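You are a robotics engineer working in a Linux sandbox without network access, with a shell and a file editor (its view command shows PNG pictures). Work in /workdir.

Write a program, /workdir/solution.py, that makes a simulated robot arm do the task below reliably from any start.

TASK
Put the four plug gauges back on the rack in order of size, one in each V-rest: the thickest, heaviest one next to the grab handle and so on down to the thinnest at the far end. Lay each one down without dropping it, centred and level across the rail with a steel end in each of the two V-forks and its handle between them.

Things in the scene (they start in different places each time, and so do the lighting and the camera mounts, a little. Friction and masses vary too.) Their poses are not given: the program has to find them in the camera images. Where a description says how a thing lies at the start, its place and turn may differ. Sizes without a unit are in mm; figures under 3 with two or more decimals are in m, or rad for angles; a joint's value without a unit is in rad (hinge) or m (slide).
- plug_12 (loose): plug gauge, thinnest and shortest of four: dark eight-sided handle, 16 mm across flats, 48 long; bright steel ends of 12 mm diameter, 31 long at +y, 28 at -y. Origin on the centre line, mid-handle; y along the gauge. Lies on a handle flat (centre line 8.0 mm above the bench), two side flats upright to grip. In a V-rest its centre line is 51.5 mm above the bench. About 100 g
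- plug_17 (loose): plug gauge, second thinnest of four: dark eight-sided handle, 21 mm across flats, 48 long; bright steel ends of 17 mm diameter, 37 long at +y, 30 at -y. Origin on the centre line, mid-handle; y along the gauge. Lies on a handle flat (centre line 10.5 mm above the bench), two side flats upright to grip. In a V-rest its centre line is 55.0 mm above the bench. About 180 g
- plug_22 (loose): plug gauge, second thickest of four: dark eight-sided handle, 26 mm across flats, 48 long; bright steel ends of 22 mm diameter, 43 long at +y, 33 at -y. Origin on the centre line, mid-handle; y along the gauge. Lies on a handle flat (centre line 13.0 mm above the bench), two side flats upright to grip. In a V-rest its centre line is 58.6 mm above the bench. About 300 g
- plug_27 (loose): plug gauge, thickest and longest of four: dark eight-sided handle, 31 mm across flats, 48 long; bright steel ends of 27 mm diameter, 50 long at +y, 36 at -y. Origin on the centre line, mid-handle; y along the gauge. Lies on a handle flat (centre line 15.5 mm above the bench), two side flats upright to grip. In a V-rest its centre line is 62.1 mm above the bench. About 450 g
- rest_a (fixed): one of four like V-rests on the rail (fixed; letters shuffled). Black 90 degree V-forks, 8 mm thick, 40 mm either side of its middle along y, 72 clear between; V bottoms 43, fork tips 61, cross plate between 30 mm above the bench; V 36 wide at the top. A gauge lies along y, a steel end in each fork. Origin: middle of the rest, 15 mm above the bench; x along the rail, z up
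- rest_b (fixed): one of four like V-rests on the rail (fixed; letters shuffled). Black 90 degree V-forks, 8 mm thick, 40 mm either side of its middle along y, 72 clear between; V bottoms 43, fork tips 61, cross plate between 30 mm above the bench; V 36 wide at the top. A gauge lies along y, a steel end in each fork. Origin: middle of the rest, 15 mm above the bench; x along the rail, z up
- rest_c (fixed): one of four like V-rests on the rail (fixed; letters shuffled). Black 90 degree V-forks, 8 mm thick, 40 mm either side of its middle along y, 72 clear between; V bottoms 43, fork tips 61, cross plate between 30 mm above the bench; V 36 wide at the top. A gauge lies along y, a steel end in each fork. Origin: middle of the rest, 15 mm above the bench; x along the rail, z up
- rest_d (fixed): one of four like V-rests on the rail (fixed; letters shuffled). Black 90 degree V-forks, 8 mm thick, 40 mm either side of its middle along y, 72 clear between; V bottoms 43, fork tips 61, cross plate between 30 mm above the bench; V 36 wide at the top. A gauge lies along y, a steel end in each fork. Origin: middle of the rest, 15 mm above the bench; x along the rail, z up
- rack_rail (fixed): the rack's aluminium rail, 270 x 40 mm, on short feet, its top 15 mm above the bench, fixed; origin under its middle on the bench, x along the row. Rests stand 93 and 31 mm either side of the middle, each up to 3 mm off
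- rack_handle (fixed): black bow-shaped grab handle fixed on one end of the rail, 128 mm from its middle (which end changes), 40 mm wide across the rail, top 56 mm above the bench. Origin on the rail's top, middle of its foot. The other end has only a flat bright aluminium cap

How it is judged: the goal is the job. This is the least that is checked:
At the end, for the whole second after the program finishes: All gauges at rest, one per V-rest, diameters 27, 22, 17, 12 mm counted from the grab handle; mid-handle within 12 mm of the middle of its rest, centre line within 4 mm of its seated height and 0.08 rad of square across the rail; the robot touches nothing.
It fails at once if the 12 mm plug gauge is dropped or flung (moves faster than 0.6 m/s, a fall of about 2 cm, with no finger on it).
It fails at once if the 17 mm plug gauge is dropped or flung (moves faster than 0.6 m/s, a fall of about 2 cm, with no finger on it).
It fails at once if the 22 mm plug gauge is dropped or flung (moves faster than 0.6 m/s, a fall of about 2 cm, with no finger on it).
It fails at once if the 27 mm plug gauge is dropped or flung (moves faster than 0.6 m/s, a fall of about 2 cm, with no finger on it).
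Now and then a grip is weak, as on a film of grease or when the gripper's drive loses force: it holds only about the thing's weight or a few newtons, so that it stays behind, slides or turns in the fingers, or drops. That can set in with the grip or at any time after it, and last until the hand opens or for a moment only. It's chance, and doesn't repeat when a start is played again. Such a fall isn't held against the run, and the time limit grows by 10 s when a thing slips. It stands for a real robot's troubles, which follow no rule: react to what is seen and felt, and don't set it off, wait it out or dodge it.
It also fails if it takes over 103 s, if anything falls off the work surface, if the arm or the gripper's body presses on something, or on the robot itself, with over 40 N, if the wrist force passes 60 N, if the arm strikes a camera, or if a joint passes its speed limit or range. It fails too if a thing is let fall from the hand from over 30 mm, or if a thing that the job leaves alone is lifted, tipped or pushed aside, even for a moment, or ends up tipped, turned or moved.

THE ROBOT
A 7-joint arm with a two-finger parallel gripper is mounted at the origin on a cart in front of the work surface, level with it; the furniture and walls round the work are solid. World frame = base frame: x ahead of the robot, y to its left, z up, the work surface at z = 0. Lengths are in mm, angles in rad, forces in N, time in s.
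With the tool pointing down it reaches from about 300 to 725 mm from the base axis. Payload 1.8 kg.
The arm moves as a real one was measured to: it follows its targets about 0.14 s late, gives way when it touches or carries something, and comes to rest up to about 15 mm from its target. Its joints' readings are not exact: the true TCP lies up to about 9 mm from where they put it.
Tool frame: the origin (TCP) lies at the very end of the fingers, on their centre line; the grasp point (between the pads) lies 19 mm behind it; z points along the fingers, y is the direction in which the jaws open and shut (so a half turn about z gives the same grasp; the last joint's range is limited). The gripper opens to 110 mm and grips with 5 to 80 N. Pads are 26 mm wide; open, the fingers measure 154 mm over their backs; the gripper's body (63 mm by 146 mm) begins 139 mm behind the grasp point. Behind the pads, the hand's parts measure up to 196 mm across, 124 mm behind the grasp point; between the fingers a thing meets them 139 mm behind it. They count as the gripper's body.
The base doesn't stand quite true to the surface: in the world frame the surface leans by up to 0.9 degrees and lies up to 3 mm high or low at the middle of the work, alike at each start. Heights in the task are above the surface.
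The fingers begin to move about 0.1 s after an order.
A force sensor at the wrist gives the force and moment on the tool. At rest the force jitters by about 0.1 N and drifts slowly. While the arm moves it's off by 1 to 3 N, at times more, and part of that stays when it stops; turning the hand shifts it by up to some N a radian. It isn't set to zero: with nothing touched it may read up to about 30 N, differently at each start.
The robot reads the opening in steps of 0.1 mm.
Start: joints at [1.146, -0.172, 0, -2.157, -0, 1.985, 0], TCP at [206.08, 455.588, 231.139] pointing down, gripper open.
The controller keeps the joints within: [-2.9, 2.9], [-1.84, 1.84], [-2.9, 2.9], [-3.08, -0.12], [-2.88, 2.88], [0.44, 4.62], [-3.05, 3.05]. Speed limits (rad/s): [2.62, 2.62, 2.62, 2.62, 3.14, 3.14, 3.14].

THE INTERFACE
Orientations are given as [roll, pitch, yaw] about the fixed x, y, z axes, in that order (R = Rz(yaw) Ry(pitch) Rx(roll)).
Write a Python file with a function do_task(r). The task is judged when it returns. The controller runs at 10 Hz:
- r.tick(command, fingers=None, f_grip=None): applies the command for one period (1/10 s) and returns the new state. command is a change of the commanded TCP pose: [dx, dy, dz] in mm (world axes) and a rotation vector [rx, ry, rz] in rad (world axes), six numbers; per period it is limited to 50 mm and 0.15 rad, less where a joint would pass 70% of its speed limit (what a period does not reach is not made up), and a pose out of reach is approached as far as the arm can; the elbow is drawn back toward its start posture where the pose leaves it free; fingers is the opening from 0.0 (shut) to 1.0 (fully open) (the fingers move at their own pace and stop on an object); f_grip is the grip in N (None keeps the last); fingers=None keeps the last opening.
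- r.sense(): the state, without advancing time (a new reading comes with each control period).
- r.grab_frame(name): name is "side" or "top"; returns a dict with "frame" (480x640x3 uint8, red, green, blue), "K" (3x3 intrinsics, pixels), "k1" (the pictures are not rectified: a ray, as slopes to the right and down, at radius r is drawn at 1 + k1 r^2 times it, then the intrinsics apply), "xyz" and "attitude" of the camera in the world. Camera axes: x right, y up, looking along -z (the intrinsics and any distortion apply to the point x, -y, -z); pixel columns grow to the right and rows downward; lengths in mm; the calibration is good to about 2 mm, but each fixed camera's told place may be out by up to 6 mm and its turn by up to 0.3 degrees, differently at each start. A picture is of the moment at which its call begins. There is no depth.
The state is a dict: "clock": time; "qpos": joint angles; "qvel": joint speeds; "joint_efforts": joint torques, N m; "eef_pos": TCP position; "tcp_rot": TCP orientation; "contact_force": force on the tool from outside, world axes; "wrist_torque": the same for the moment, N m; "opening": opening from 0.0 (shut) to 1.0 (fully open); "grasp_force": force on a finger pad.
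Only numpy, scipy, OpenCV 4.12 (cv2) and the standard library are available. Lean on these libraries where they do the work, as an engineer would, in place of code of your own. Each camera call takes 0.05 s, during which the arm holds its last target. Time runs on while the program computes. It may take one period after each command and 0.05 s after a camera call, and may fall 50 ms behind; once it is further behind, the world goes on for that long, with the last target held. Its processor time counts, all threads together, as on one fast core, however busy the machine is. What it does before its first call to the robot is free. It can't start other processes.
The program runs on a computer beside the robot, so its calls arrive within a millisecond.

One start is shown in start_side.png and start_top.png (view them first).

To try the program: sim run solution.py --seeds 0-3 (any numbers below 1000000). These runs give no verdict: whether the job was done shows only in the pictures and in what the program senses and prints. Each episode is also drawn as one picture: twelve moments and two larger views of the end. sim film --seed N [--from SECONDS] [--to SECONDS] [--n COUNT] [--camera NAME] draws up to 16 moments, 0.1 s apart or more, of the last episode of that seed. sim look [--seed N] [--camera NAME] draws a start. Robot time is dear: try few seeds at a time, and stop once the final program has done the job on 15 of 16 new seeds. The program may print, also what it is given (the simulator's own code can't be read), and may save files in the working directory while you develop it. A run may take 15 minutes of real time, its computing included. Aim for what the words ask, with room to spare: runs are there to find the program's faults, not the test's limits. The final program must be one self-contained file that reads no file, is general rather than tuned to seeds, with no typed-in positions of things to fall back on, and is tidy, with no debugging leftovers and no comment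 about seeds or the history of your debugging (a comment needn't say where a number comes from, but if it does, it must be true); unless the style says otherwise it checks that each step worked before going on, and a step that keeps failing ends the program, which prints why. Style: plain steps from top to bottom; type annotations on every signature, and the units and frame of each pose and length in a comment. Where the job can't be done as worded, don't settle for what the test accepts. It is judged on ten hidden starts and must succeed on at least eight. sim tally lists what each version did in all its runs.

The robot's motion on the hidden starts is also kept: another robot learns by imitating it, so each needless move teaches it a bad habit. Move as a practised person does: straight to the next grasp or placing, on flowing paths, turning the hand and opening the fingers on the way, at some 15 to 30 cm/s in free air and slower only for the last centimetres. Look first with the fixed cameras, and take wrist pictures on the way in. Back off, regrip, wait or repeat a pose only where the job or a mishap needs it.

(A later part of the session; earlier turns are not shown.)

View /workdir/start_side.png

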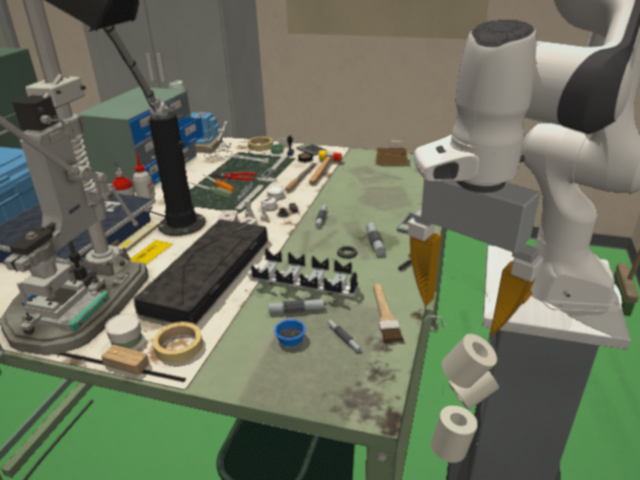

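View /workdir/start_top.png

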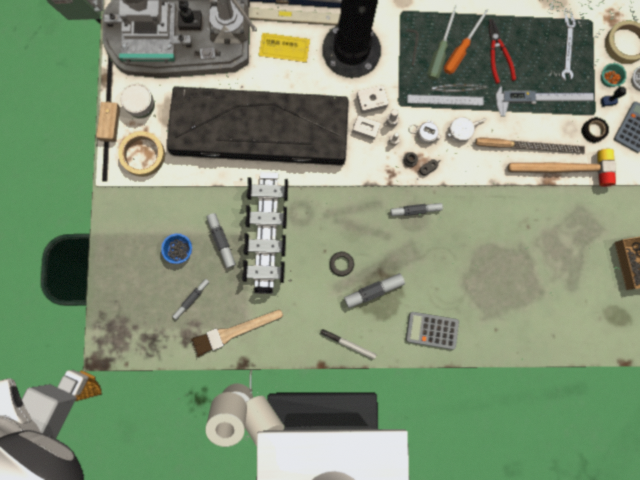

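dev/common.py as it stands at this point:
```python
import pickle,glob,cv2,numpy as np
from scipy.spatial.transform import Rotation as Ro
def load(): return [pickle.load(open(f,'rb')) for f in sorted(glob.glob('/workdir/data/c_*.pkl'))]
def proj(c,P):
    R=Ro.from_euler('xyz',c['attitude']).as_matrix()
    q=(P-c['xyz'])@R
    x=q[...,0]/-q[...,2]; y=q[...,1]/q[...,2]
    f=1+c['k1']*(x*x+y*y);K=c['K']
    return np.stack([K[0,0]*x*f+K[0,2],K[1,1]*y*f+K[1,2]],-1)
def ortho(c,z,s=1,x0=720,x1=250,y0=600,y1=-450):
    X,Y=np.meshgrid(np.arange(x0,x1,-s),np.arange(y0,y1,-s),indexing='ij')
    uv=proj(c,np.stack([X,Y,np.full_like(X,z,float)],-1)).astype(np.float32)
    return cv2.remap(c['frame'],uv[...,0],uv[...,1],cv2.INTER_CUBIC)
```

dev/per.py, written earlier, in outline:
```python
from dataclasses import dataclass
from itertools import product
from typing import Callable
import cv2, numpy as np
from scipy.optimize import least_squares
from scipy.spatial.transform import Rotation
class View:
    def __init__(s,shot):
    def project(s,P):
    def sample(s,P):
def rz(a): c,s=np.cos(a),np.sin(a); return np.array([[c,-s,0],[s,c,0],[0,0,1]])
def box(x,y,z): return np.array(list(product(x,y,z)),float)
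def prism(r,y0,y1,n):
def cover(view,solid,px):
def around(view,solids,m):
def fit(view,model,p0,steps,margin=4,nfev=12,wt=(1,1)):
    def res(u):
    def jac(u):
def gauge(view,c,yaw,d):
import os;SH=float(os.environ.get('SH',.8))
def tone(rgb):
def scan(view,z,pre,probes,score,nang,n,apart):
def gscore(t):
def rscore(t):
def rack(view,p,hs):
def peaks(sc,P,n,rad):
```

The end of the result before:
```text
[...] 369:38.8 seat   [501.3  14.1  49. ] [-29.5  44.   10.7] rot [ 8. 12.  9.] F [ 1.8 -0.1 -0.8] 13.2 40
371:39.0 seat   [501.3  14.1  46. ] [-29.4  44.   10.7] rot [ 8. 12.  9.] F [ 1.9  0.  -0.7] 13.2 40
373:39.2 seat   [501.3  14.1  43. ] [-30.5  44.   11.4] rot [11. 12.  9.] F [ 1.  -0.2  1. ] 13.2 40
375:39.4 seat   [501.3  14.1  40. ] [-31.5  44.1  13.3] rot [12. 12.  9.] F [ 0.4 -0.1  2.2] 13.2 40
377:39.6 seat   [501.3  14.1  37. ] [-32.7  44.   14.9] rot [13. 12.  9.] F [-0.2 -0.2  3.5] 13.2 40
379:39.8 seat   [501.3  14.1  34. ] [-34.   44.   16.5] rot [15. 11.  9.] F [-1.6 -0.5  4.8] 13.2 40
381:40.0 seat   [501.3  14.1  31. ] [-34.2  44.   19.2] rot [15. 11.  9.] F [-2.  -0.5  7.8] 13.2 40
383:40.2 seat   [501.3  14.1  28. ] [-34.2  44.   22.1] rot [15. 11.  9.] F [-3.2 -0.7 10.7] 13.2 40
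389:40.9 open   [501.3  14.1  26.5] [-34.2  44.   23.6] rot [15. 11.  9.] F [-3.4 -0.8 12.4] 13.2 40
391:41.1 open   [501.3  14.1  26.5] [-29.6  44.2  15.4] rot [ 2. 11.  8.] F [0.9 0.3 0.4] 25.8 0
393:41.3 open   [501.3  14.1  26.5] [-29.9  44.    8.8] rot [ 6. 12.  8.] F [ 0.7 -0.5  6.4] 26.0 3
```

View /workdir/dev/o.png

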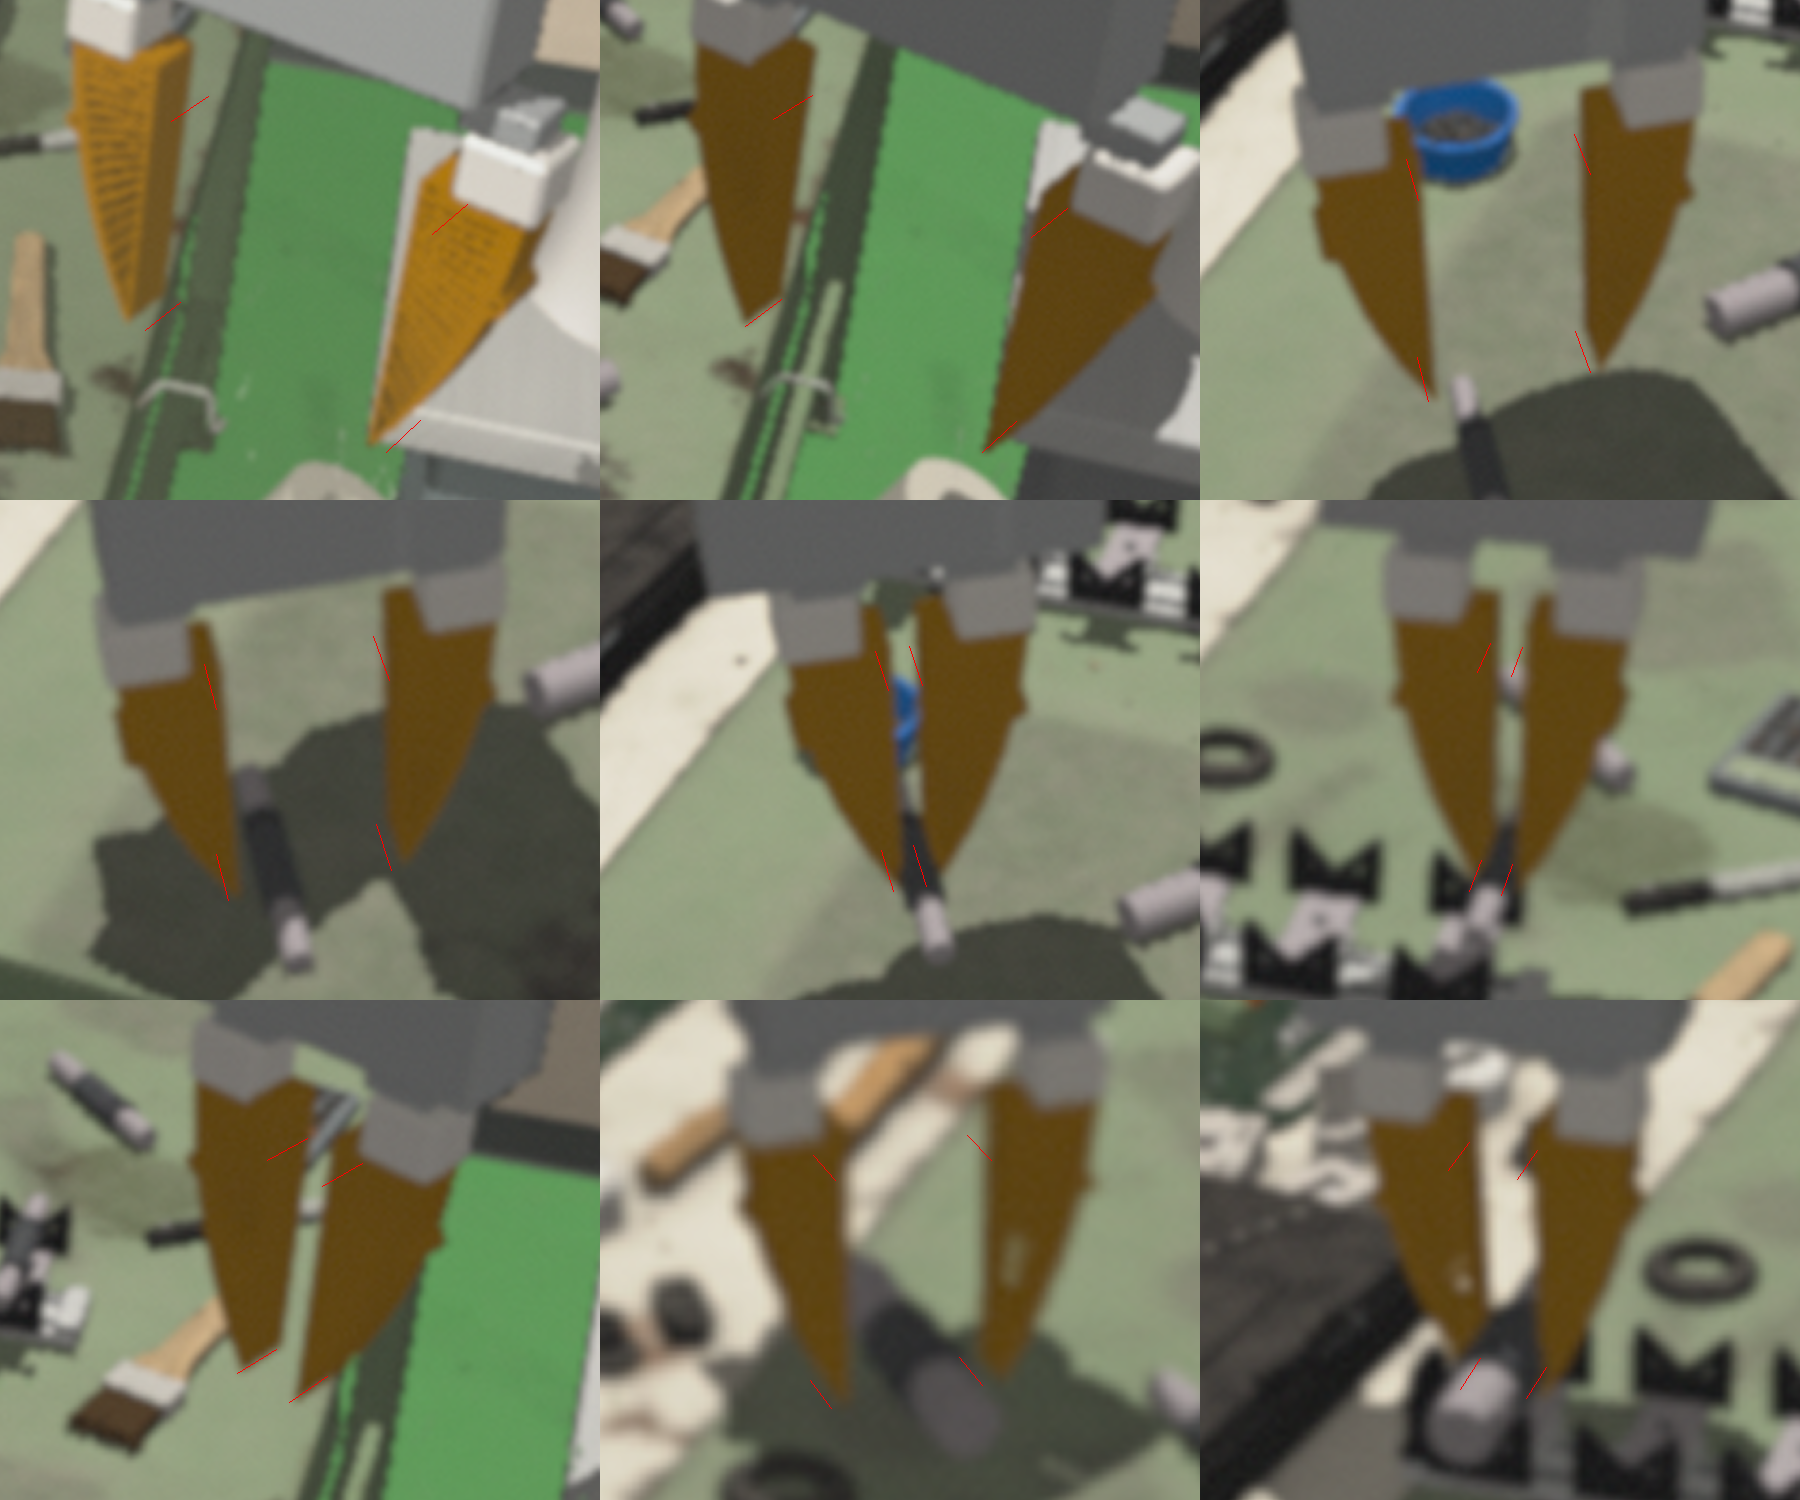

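```bash
cd /workdir; cat > dev/fing.py <<'E'
from common import *
from per import *
np.set_printoptions(suppress=True,precision=2,linewidth=200)
log,shots,G,rk=pickle.load(open(sorted(glob.glob('data/e_*'))[0],'rb'))
S=[(s,f) for t,m,s,f in shots if m=='side']
S=[(d['s'],d['side']) for d in load()[:8]]+[S[i] for i in (1,2,10,11,12,19,15,6)]
def orange(img):
    f=np.maximum(img@np.array([1,-.45,-.55],np.float32)-0.25*img[...,2],0)
    return f
def alpha(img):
    f=img@np.array([1,-.45,-.65],np.float32)
    core=((img[...,0]>2.6*img[...,2])&(img[...,1]>.55*img[...,0])&(img[...,1]<.82*img[...,0])&(img[...,0]>45)).astype(np.float32)
    core=cv2.erode(core,np.ones((2,2)))
    return core,f
def alpha2(img):
    r,g,b=cv2.split(img)
    core=((r>3.2*b)&(g>.55*r)&(g<.8*r)&(r>40)).astype(np.uint8)
    k=np.ones((3,3),np.uint8)
    inner=cv2.erode(core,k).astype(np.float32); outer=1-cv2.dilate(core,np.ones((5,5),np.uint8)).astype(np.float32)
    def spread(m): return cv2.GaussianBlur(img*m[...,None],(0,0),1.5)/(cv2.GaussianBlur(m,(0,0),1.5)[...,None]+1e-6)
    F,B=spread(inner),spread(outer); d=F-B
    a=((img-B)*d).sum(-1)/((d*d).sum(-1)+1)
    return np.where(inner>0,1,np.where(outer>0,0,np.clip(a,0,1)))
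def fingers(s,g,off):
    R=Rotation.from_euler('xyz',s['tcp_rot']).as_matrix()
    zs=[0,25,55,85,125]; th=[g[1],g[2],g[3],g[4],g[4]]; w=np.interp(zs,[0,125],[g[5],g[6]])
    return [np.array([(sx*ww,sg*(s['opening']*55+g[0]+t*k),-z) for z,t,ww in zip(zs,th,w) for sx in(-1,1) for k in(0,1)])@R.T+s['eef_pos']+off for sg in(-1,1)]
g0=np.array([1,2,13,25,33,12,13.])
V=[View(f) for s,f in S]; A=[alpha2(v.image) for v in V]
offs=np.zeros((len(S),2)); g=g0
for it in range(3):
    PX=[]
    for (s,f),v,o in zip(S,V,offs):
        R=Rotation.from_euler('xyz',s['tcp_rot']).as_matrix()
        low=[q[:12+4]*1 for q in fingers(s,g,v.R[:,:2]@o)]
        ij=around(v,[q[:12] for q in low],7 if it==0 else 4); PX.append(ij)
    def res(p):
        out=[]
        for k,((s,f),v,a,ij) in enumerate(zip(S,V,A,PX)):
            c=[cover(v,q,ij.astype(np.float32)) for q in fingers(s,p[:7],v.R[:,:2]@p[7+2*k:9+2*k])]
            out.append(np.minimum(c[0]+c[1],1)-a[ij[:,1],ij[:,0]])
        return np.concatenate(out)
    def jac(p):
        r0=res(p); return np.stack([(res(p+.1*e)-r0)/.1 for e in np.eye(len(p))],1)
    o=least_squares(res,np.r_[g,offs.ravel()],jac,loss='soft_l1',f_scale=.2,max_nfev=12)
    g=o.x[:7]; offs=o.x[7:].reshape(-1,2); print(g,o.fun.std())
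print(offs)
o=[]
for (s,f),v,a,of in zip(S,V,A,offs):
    c=proj(f,s['eef_pos']+[0,0,50]); k=np.linalg.norm(f['xyz']-s['eef_pos'])/260
    M=np.array([[k,0,225-k*c[0]],[0,k,200-k*c[1]]])
    im=cv2.cvtColor(cv2.warpAffine((a*255).astype(np.uint8),M,(450,400)),cv2.COLOR_GRAY2BGR)
    for q in fingers(s,g,v.R[:,:2]@of): cv2.polylines(im,[cv2.convexHull(np.rint(v.project(q)@M[:,:2].T+M[:,2]).astype(np.int32))],True,(0,0,255))
    o.append(im)
cv2.imwrite('dev/o.png',np.vstack([np.hstack(o[i:i+4]) for i in(0,4,8,12)]))
E
OMP_NUM_THREADS=1 python3 dev/fing.py
cat > dev/side.py <<'E'
from common import *
from per import *
np.set_printoptions(suppress=True,precision=1,linewidth=200)
o=[]
for n,d in enumerate(load()):
    v=View(d['top']); sv=View(d['side'])
    rk=scan(v,42,lambda r:r>.15,RP,rscore,60,1,40)[0][0]
    pk=[i for i,s in scan(v,14,lambda r:r<-.2,GP,gscore,36,16,35) if np.any(abs((i[:2]-rk[:2])@rz(rk[2])[:2,:2])>[150,55])][:4]
    mod=lambda p:gauge(v,np.array([p[0],p[1],p[3]/2+2]),p[2],p[3])
    G=sorted([max([fit(v,mod,np.array([*i[:2],i[2]+f,20.]),np.array([1,1,.02,1]),6,wt=(.35,1)) for f in(0,np.pi)],key=lambda r:r[1])[0] for i in pk],key=lambda p:-p[3])
    rk=max([fit(v,lambda p:rack(v,p,1),np.array([*rk[:2],rk[2]+f]),np.array([1,1,.01]),3) for f in(0,np.pi)],key=lambda r:r[1])[0]
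    def rm(p):
        parts=rack(sv,rk,1); parts=parts[:1]+sorted(parts[1:],key=lambda q:-np.linalg.norm((q[1].mean(0)-sv.xyz)[:2]))
        return [(k,s+sv.R[:,:2]@p) for k,s in parts]
    p,q=fit(sv,rm,np.zeros(2),np.ones(2),5,20); p,q=fit(sv,rm,p,np.ones(2),3,20)
    out=cv2.resize(d['side']['frame'][:,:,::-1],None,fx=3,fy=3,interpolation=cv2.INTER_CUBIC)
    def draw(parts,col):
        for _,s in parts: cv2.polylines(out,[cv2.convexHull(np.rint((sv.project(s)*3+1)*16).astype(np.int32))],True,col,1,cv2.LINE_AA,4)
    draw(rm(p),(0,255,255)); txt=f'{n} rack {p} {q:.2f}'
    for g,dd in sorted(zip(G,(27,22,17,12)),key=lambda t:t[0][1]):
        gm=lambda u:gauge(sv,np.array([g[0],g[1],dd/2+2])+sv.R[:,:2]@u,g[2],dd)
        u,q=fit(sv,gm,p,np.ones(2),5,20,wt=(.5,1)); u,q=fit(sv,gm,u,np.ones(2),3,20,wt=(.5,1)); draw(gm(u),(0,0,255)); txt+=f' | y{g[1]:.0f} {u} {q:.2f}'
    print(txt); o.append(out[560:1300,660:1300])
cv2.imwrite('dev/s.png',np.vstack([np.hstack(o[i:i+3]) for i in(0,4,9)]))
E
OMP_NUM_THREADS=1 python3 dev/side.py
```

View /workdir/dev/o.png

View /workdir/dev/s.png

```text
[ 0.21  2.38 16.18 28.03 40.11 11.97 11.37] 0.1359339
[ 0.23  2.34 16.11 27.98 38.28 11.94 11.64] 0.15340391
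[ 0.23  2.33 16.1  27.98 38.28 11.93 11.67] 0.15347995
[[  0.14   2.14]
 [ -0.44  -4.78]
 [ -6.74  -4.45]
 [ -0.07   2.23]
 [  0.44   1.75]
 [ -1.04   2.88]
 [ -0.1   -1.33]
 [ 72.13 200.78]
 [  6.1    5.18]
 [  6.62   4.09]
 [  2.34   2.77]
 [  2.94   2.76]
 [  3.8    2.99]
 [  1.93   2.62]
 [  5.09   5.14]
 [  4.64   5.66]]
0 rack [0.1 6.7] 0.56 | y-313 [0.8 7.4] 0.89 | y-247 [0.7 7.1] 0.84 | y284 [-0.2  6.6] 0.90 | y444 [0.6 7.3] 0.85
1 rack [ 3.4 -8.1] 0.63 | y-355 [ 3.3 -7.9] 0.90 | y-74 [ 3.8 -7.3] 0.90 | y291 [ 6.  -7.8] 0.91 | y468 [ 6.8 -7.2] 0.83
2 rack [-3.7 -5.9] 0.62 | y-248 [-4.7 -6.5] 0.93 | y-153 [-4.4 -6.8] 0.92 | y280 [-2.3 -5.1] 0.92 | y378 [-1.1 -4.4] 0.85
3 rack [-1.1  3.2] 0.61 | y-218 [-0.4  6.3] 0.77 | y-199 [0.6 4.9] 0.87 | y275 [-0.7  0.9] 0.81 | y454 [-2.7  1.2] 0.92
4 rack [-1.   0.6] 0.62 | y-211 [-2.2  1.8] 0.84 | y-66 [-1.3  2. ] 0.78 | y200 [-0.1  0.6] 0.83 | y423 [1.9 0.5] 0.76
5 rack [-7.3 -0.9] 0.57 | y-230 [-8.3 -0.8] 0.89 | y-158 [-8.2 -0.1] 0.83 | y273 [-4.7 -0.1] 0.91 | y375 [-3.6  0. ] 0.90
6 rack [0.1 1. ] 0.57 | y-259 [1.9 0.8] 0.63 | y-191 [0.7 0.2] 0.76 | y228 [-1.  -0.4] 0.88 | y434 [-2.2 -1.9] 0.86
7 rack [-1.3  0. ] 0.53 | y-187 [0.3 1.4] 0.73 | y-108 [-0.2  0.6] 0.84 | y270 [-0.3 -0.1] 0.81 | y379 [-0.7 -0.6] 0.84
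8 rack [ 1.7 -9.5] 0.52 | y-256 [ 1.2 -9.4] 0.79 | y-164 [ 0.6 -9.6] 0.86 | y279 [ 4.2 -8.2] 0.82 | y391 [ 4.9 -8. ] 0.78
9 rack [2.5 7.8] 0.61 | y-252 [ 4.  10.2] 0.89 | y-176 [3.  8.9] 0.90 | y265 [3.2 7.4] 0.92 | y362 [4.2 7.5] 0.84
10 rack [-2.2 -3. ] 0.55 | y-253 [-2.6 -3.4] 0.94 | y-170 [-2.1 -3. ] 0.89 | y288 [-0.9 -3.5] 0.93 | y367 [-1.1 -3.3] 0.89
11 rack [-0.1 -4.5] 0.28 | y-197 [23.5 -6.3] 0.35 | y-142 [-17.6   6.4] 0.85 | y324 [-15.9   6. ] 0.92 | y383 [-15.5   5.9] 0.81
```

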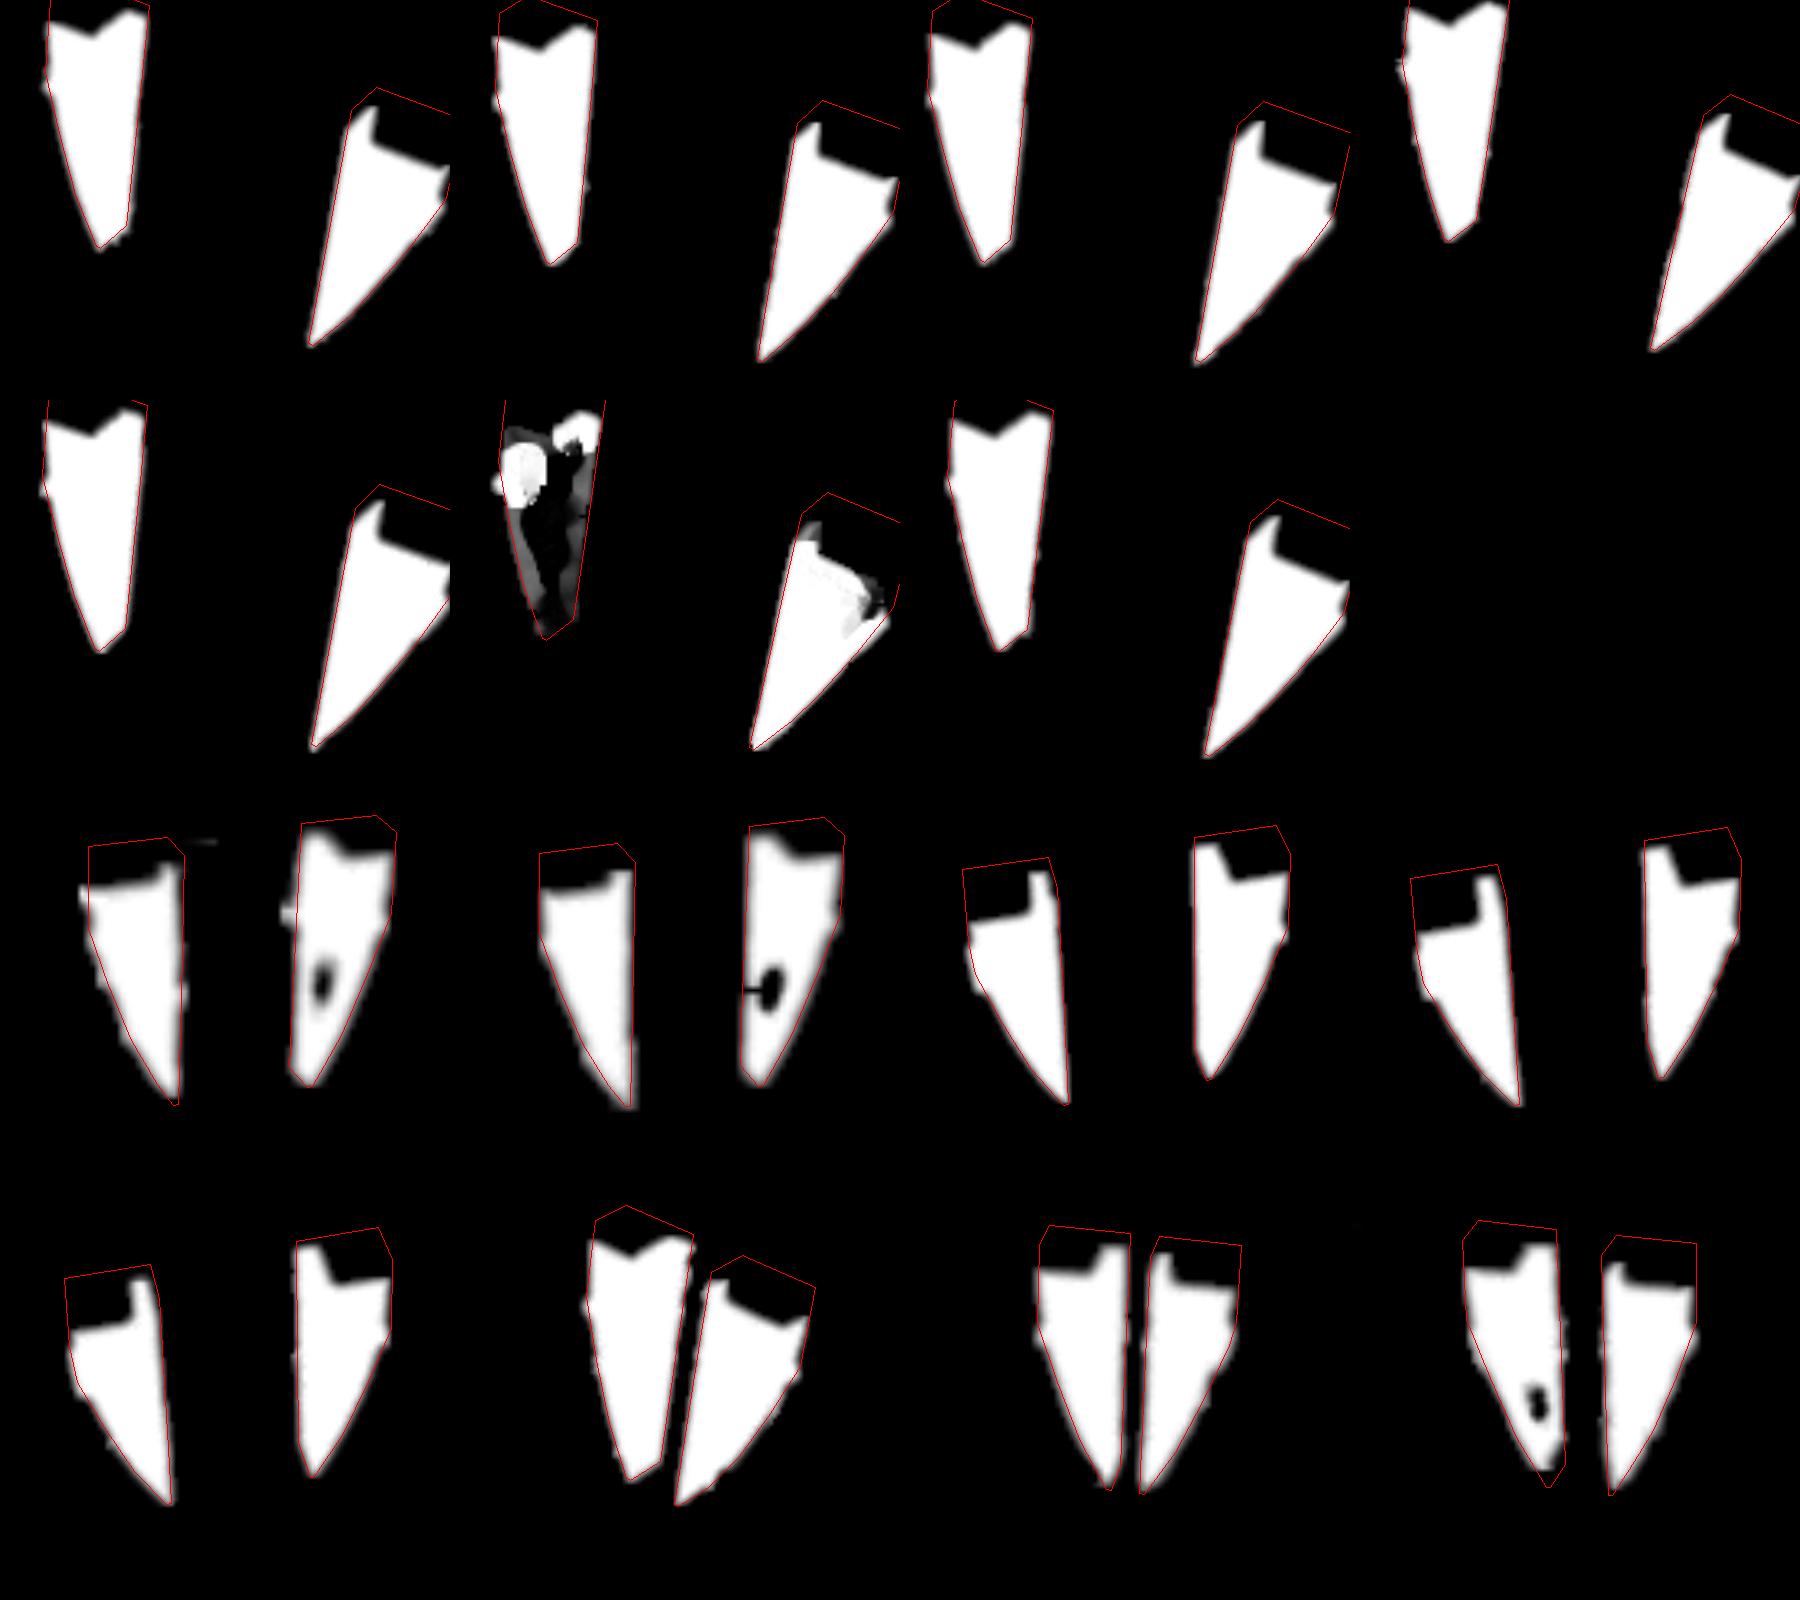

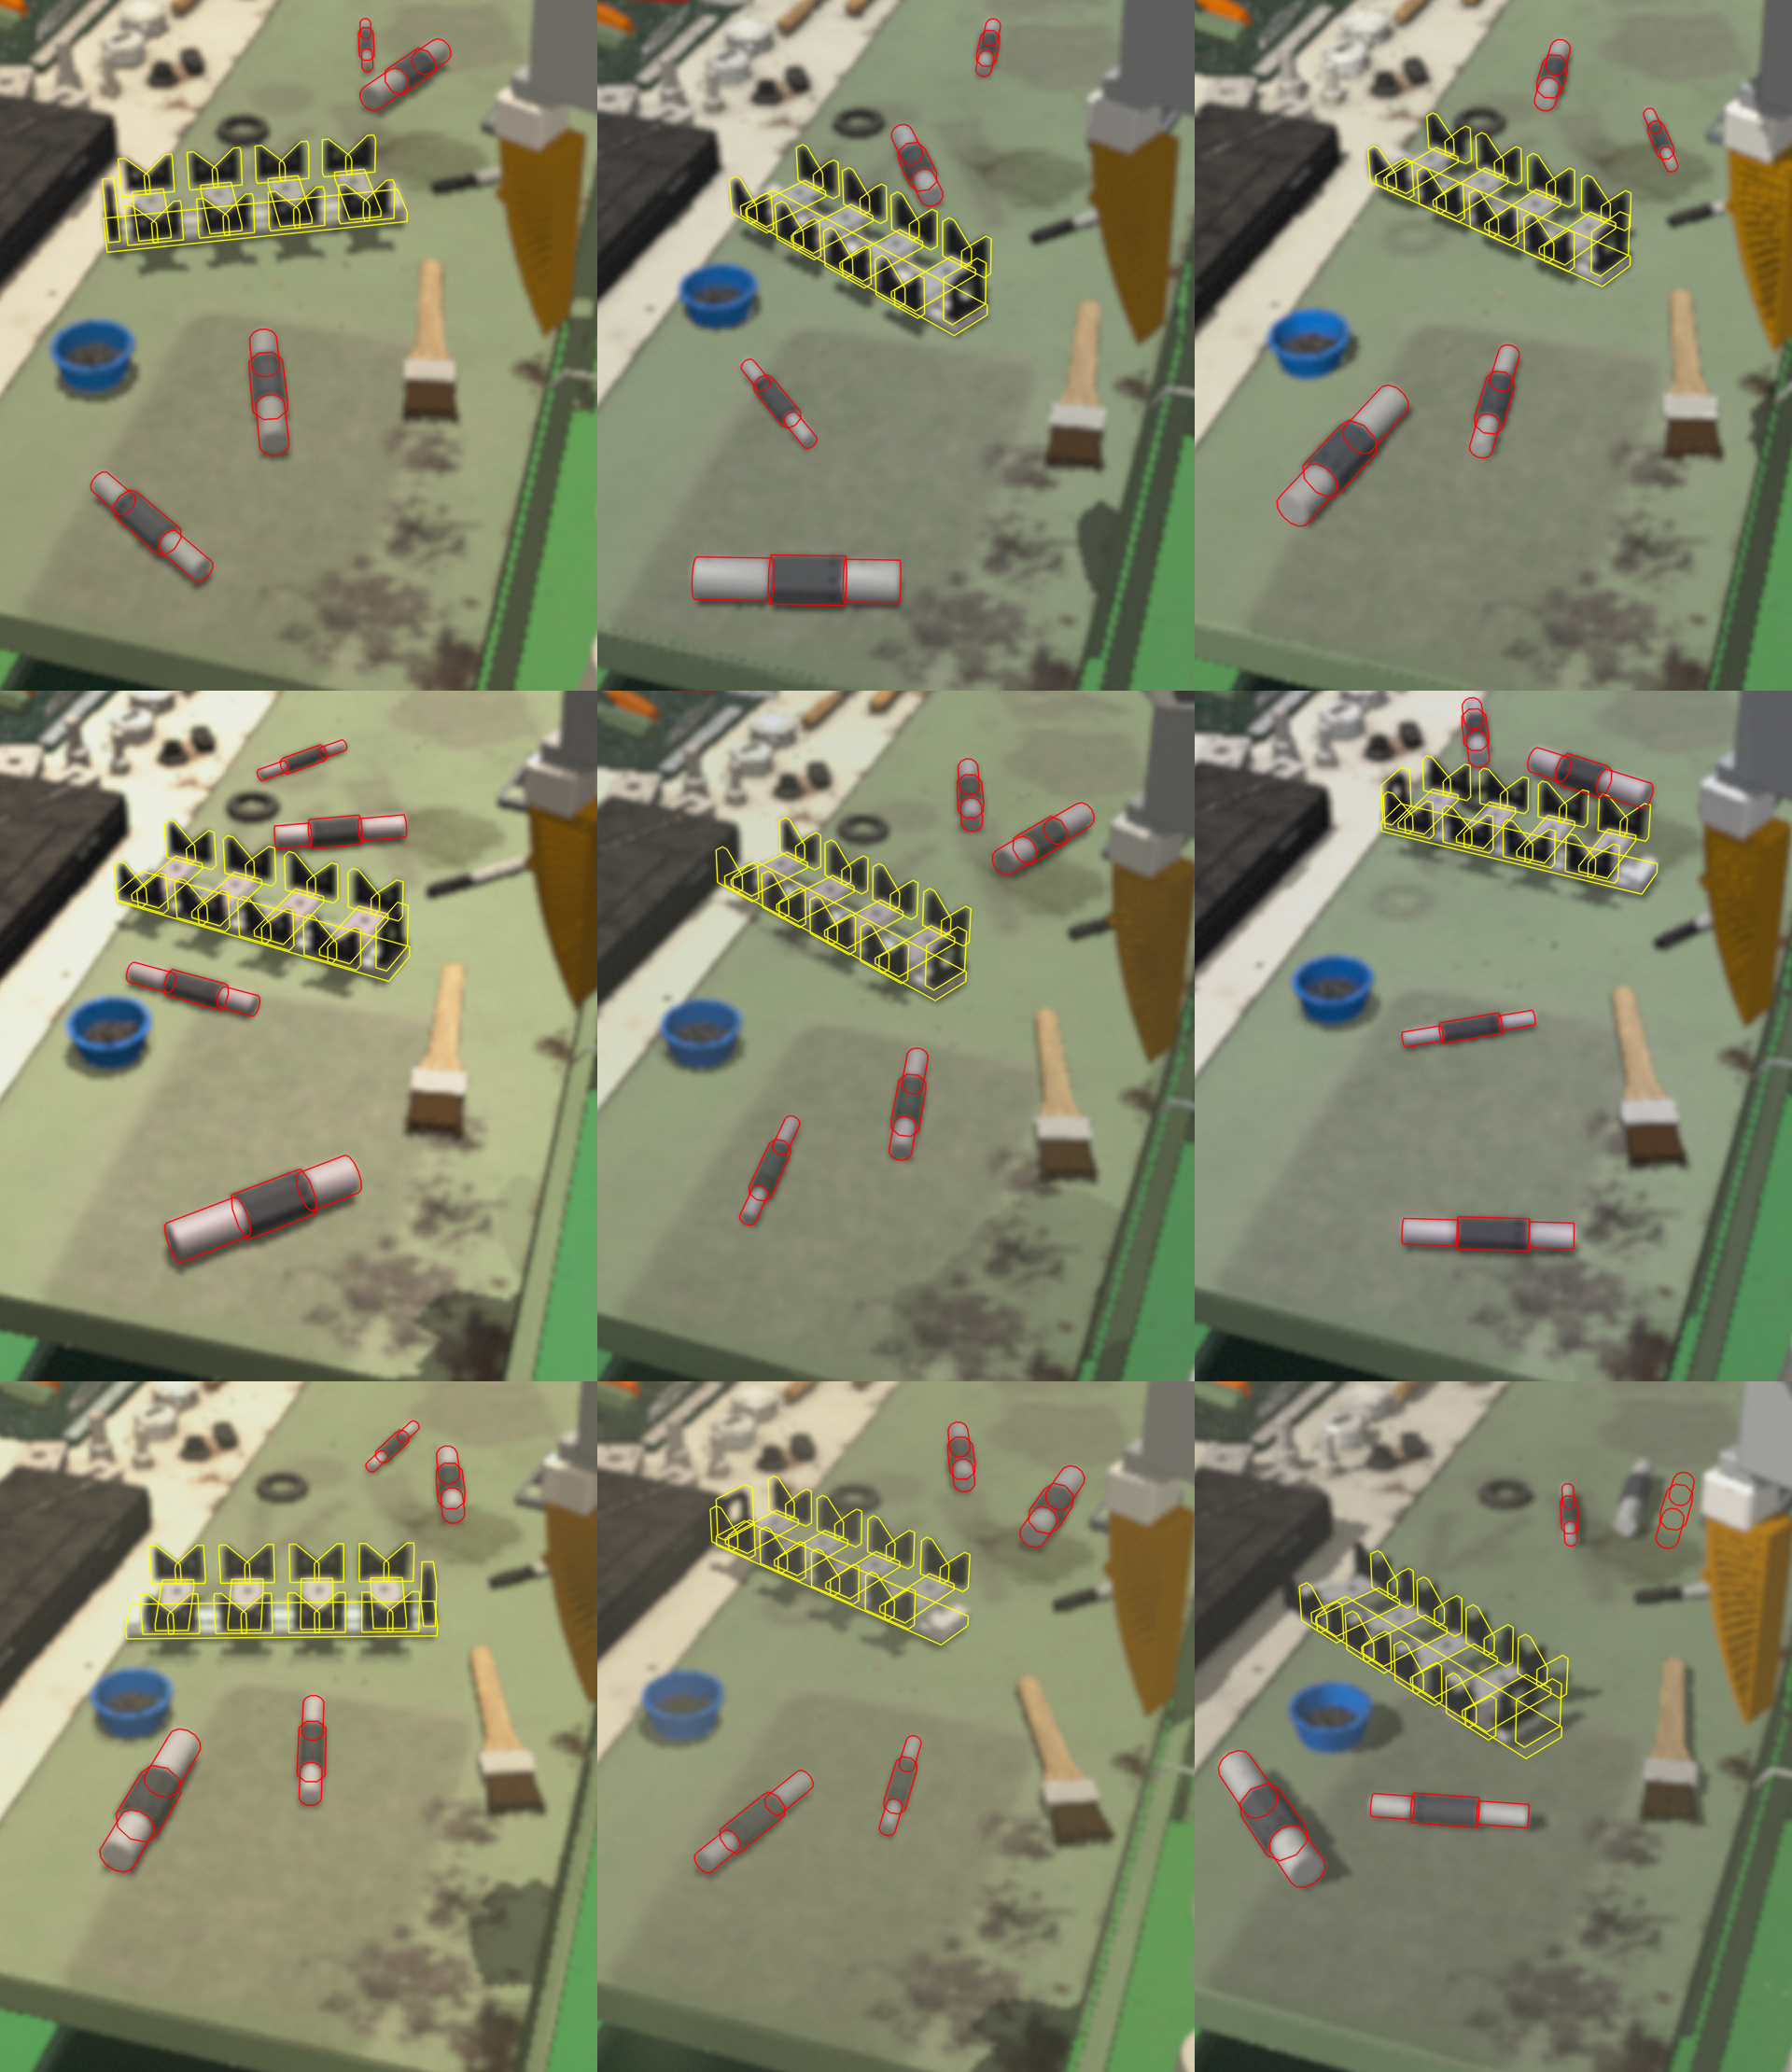

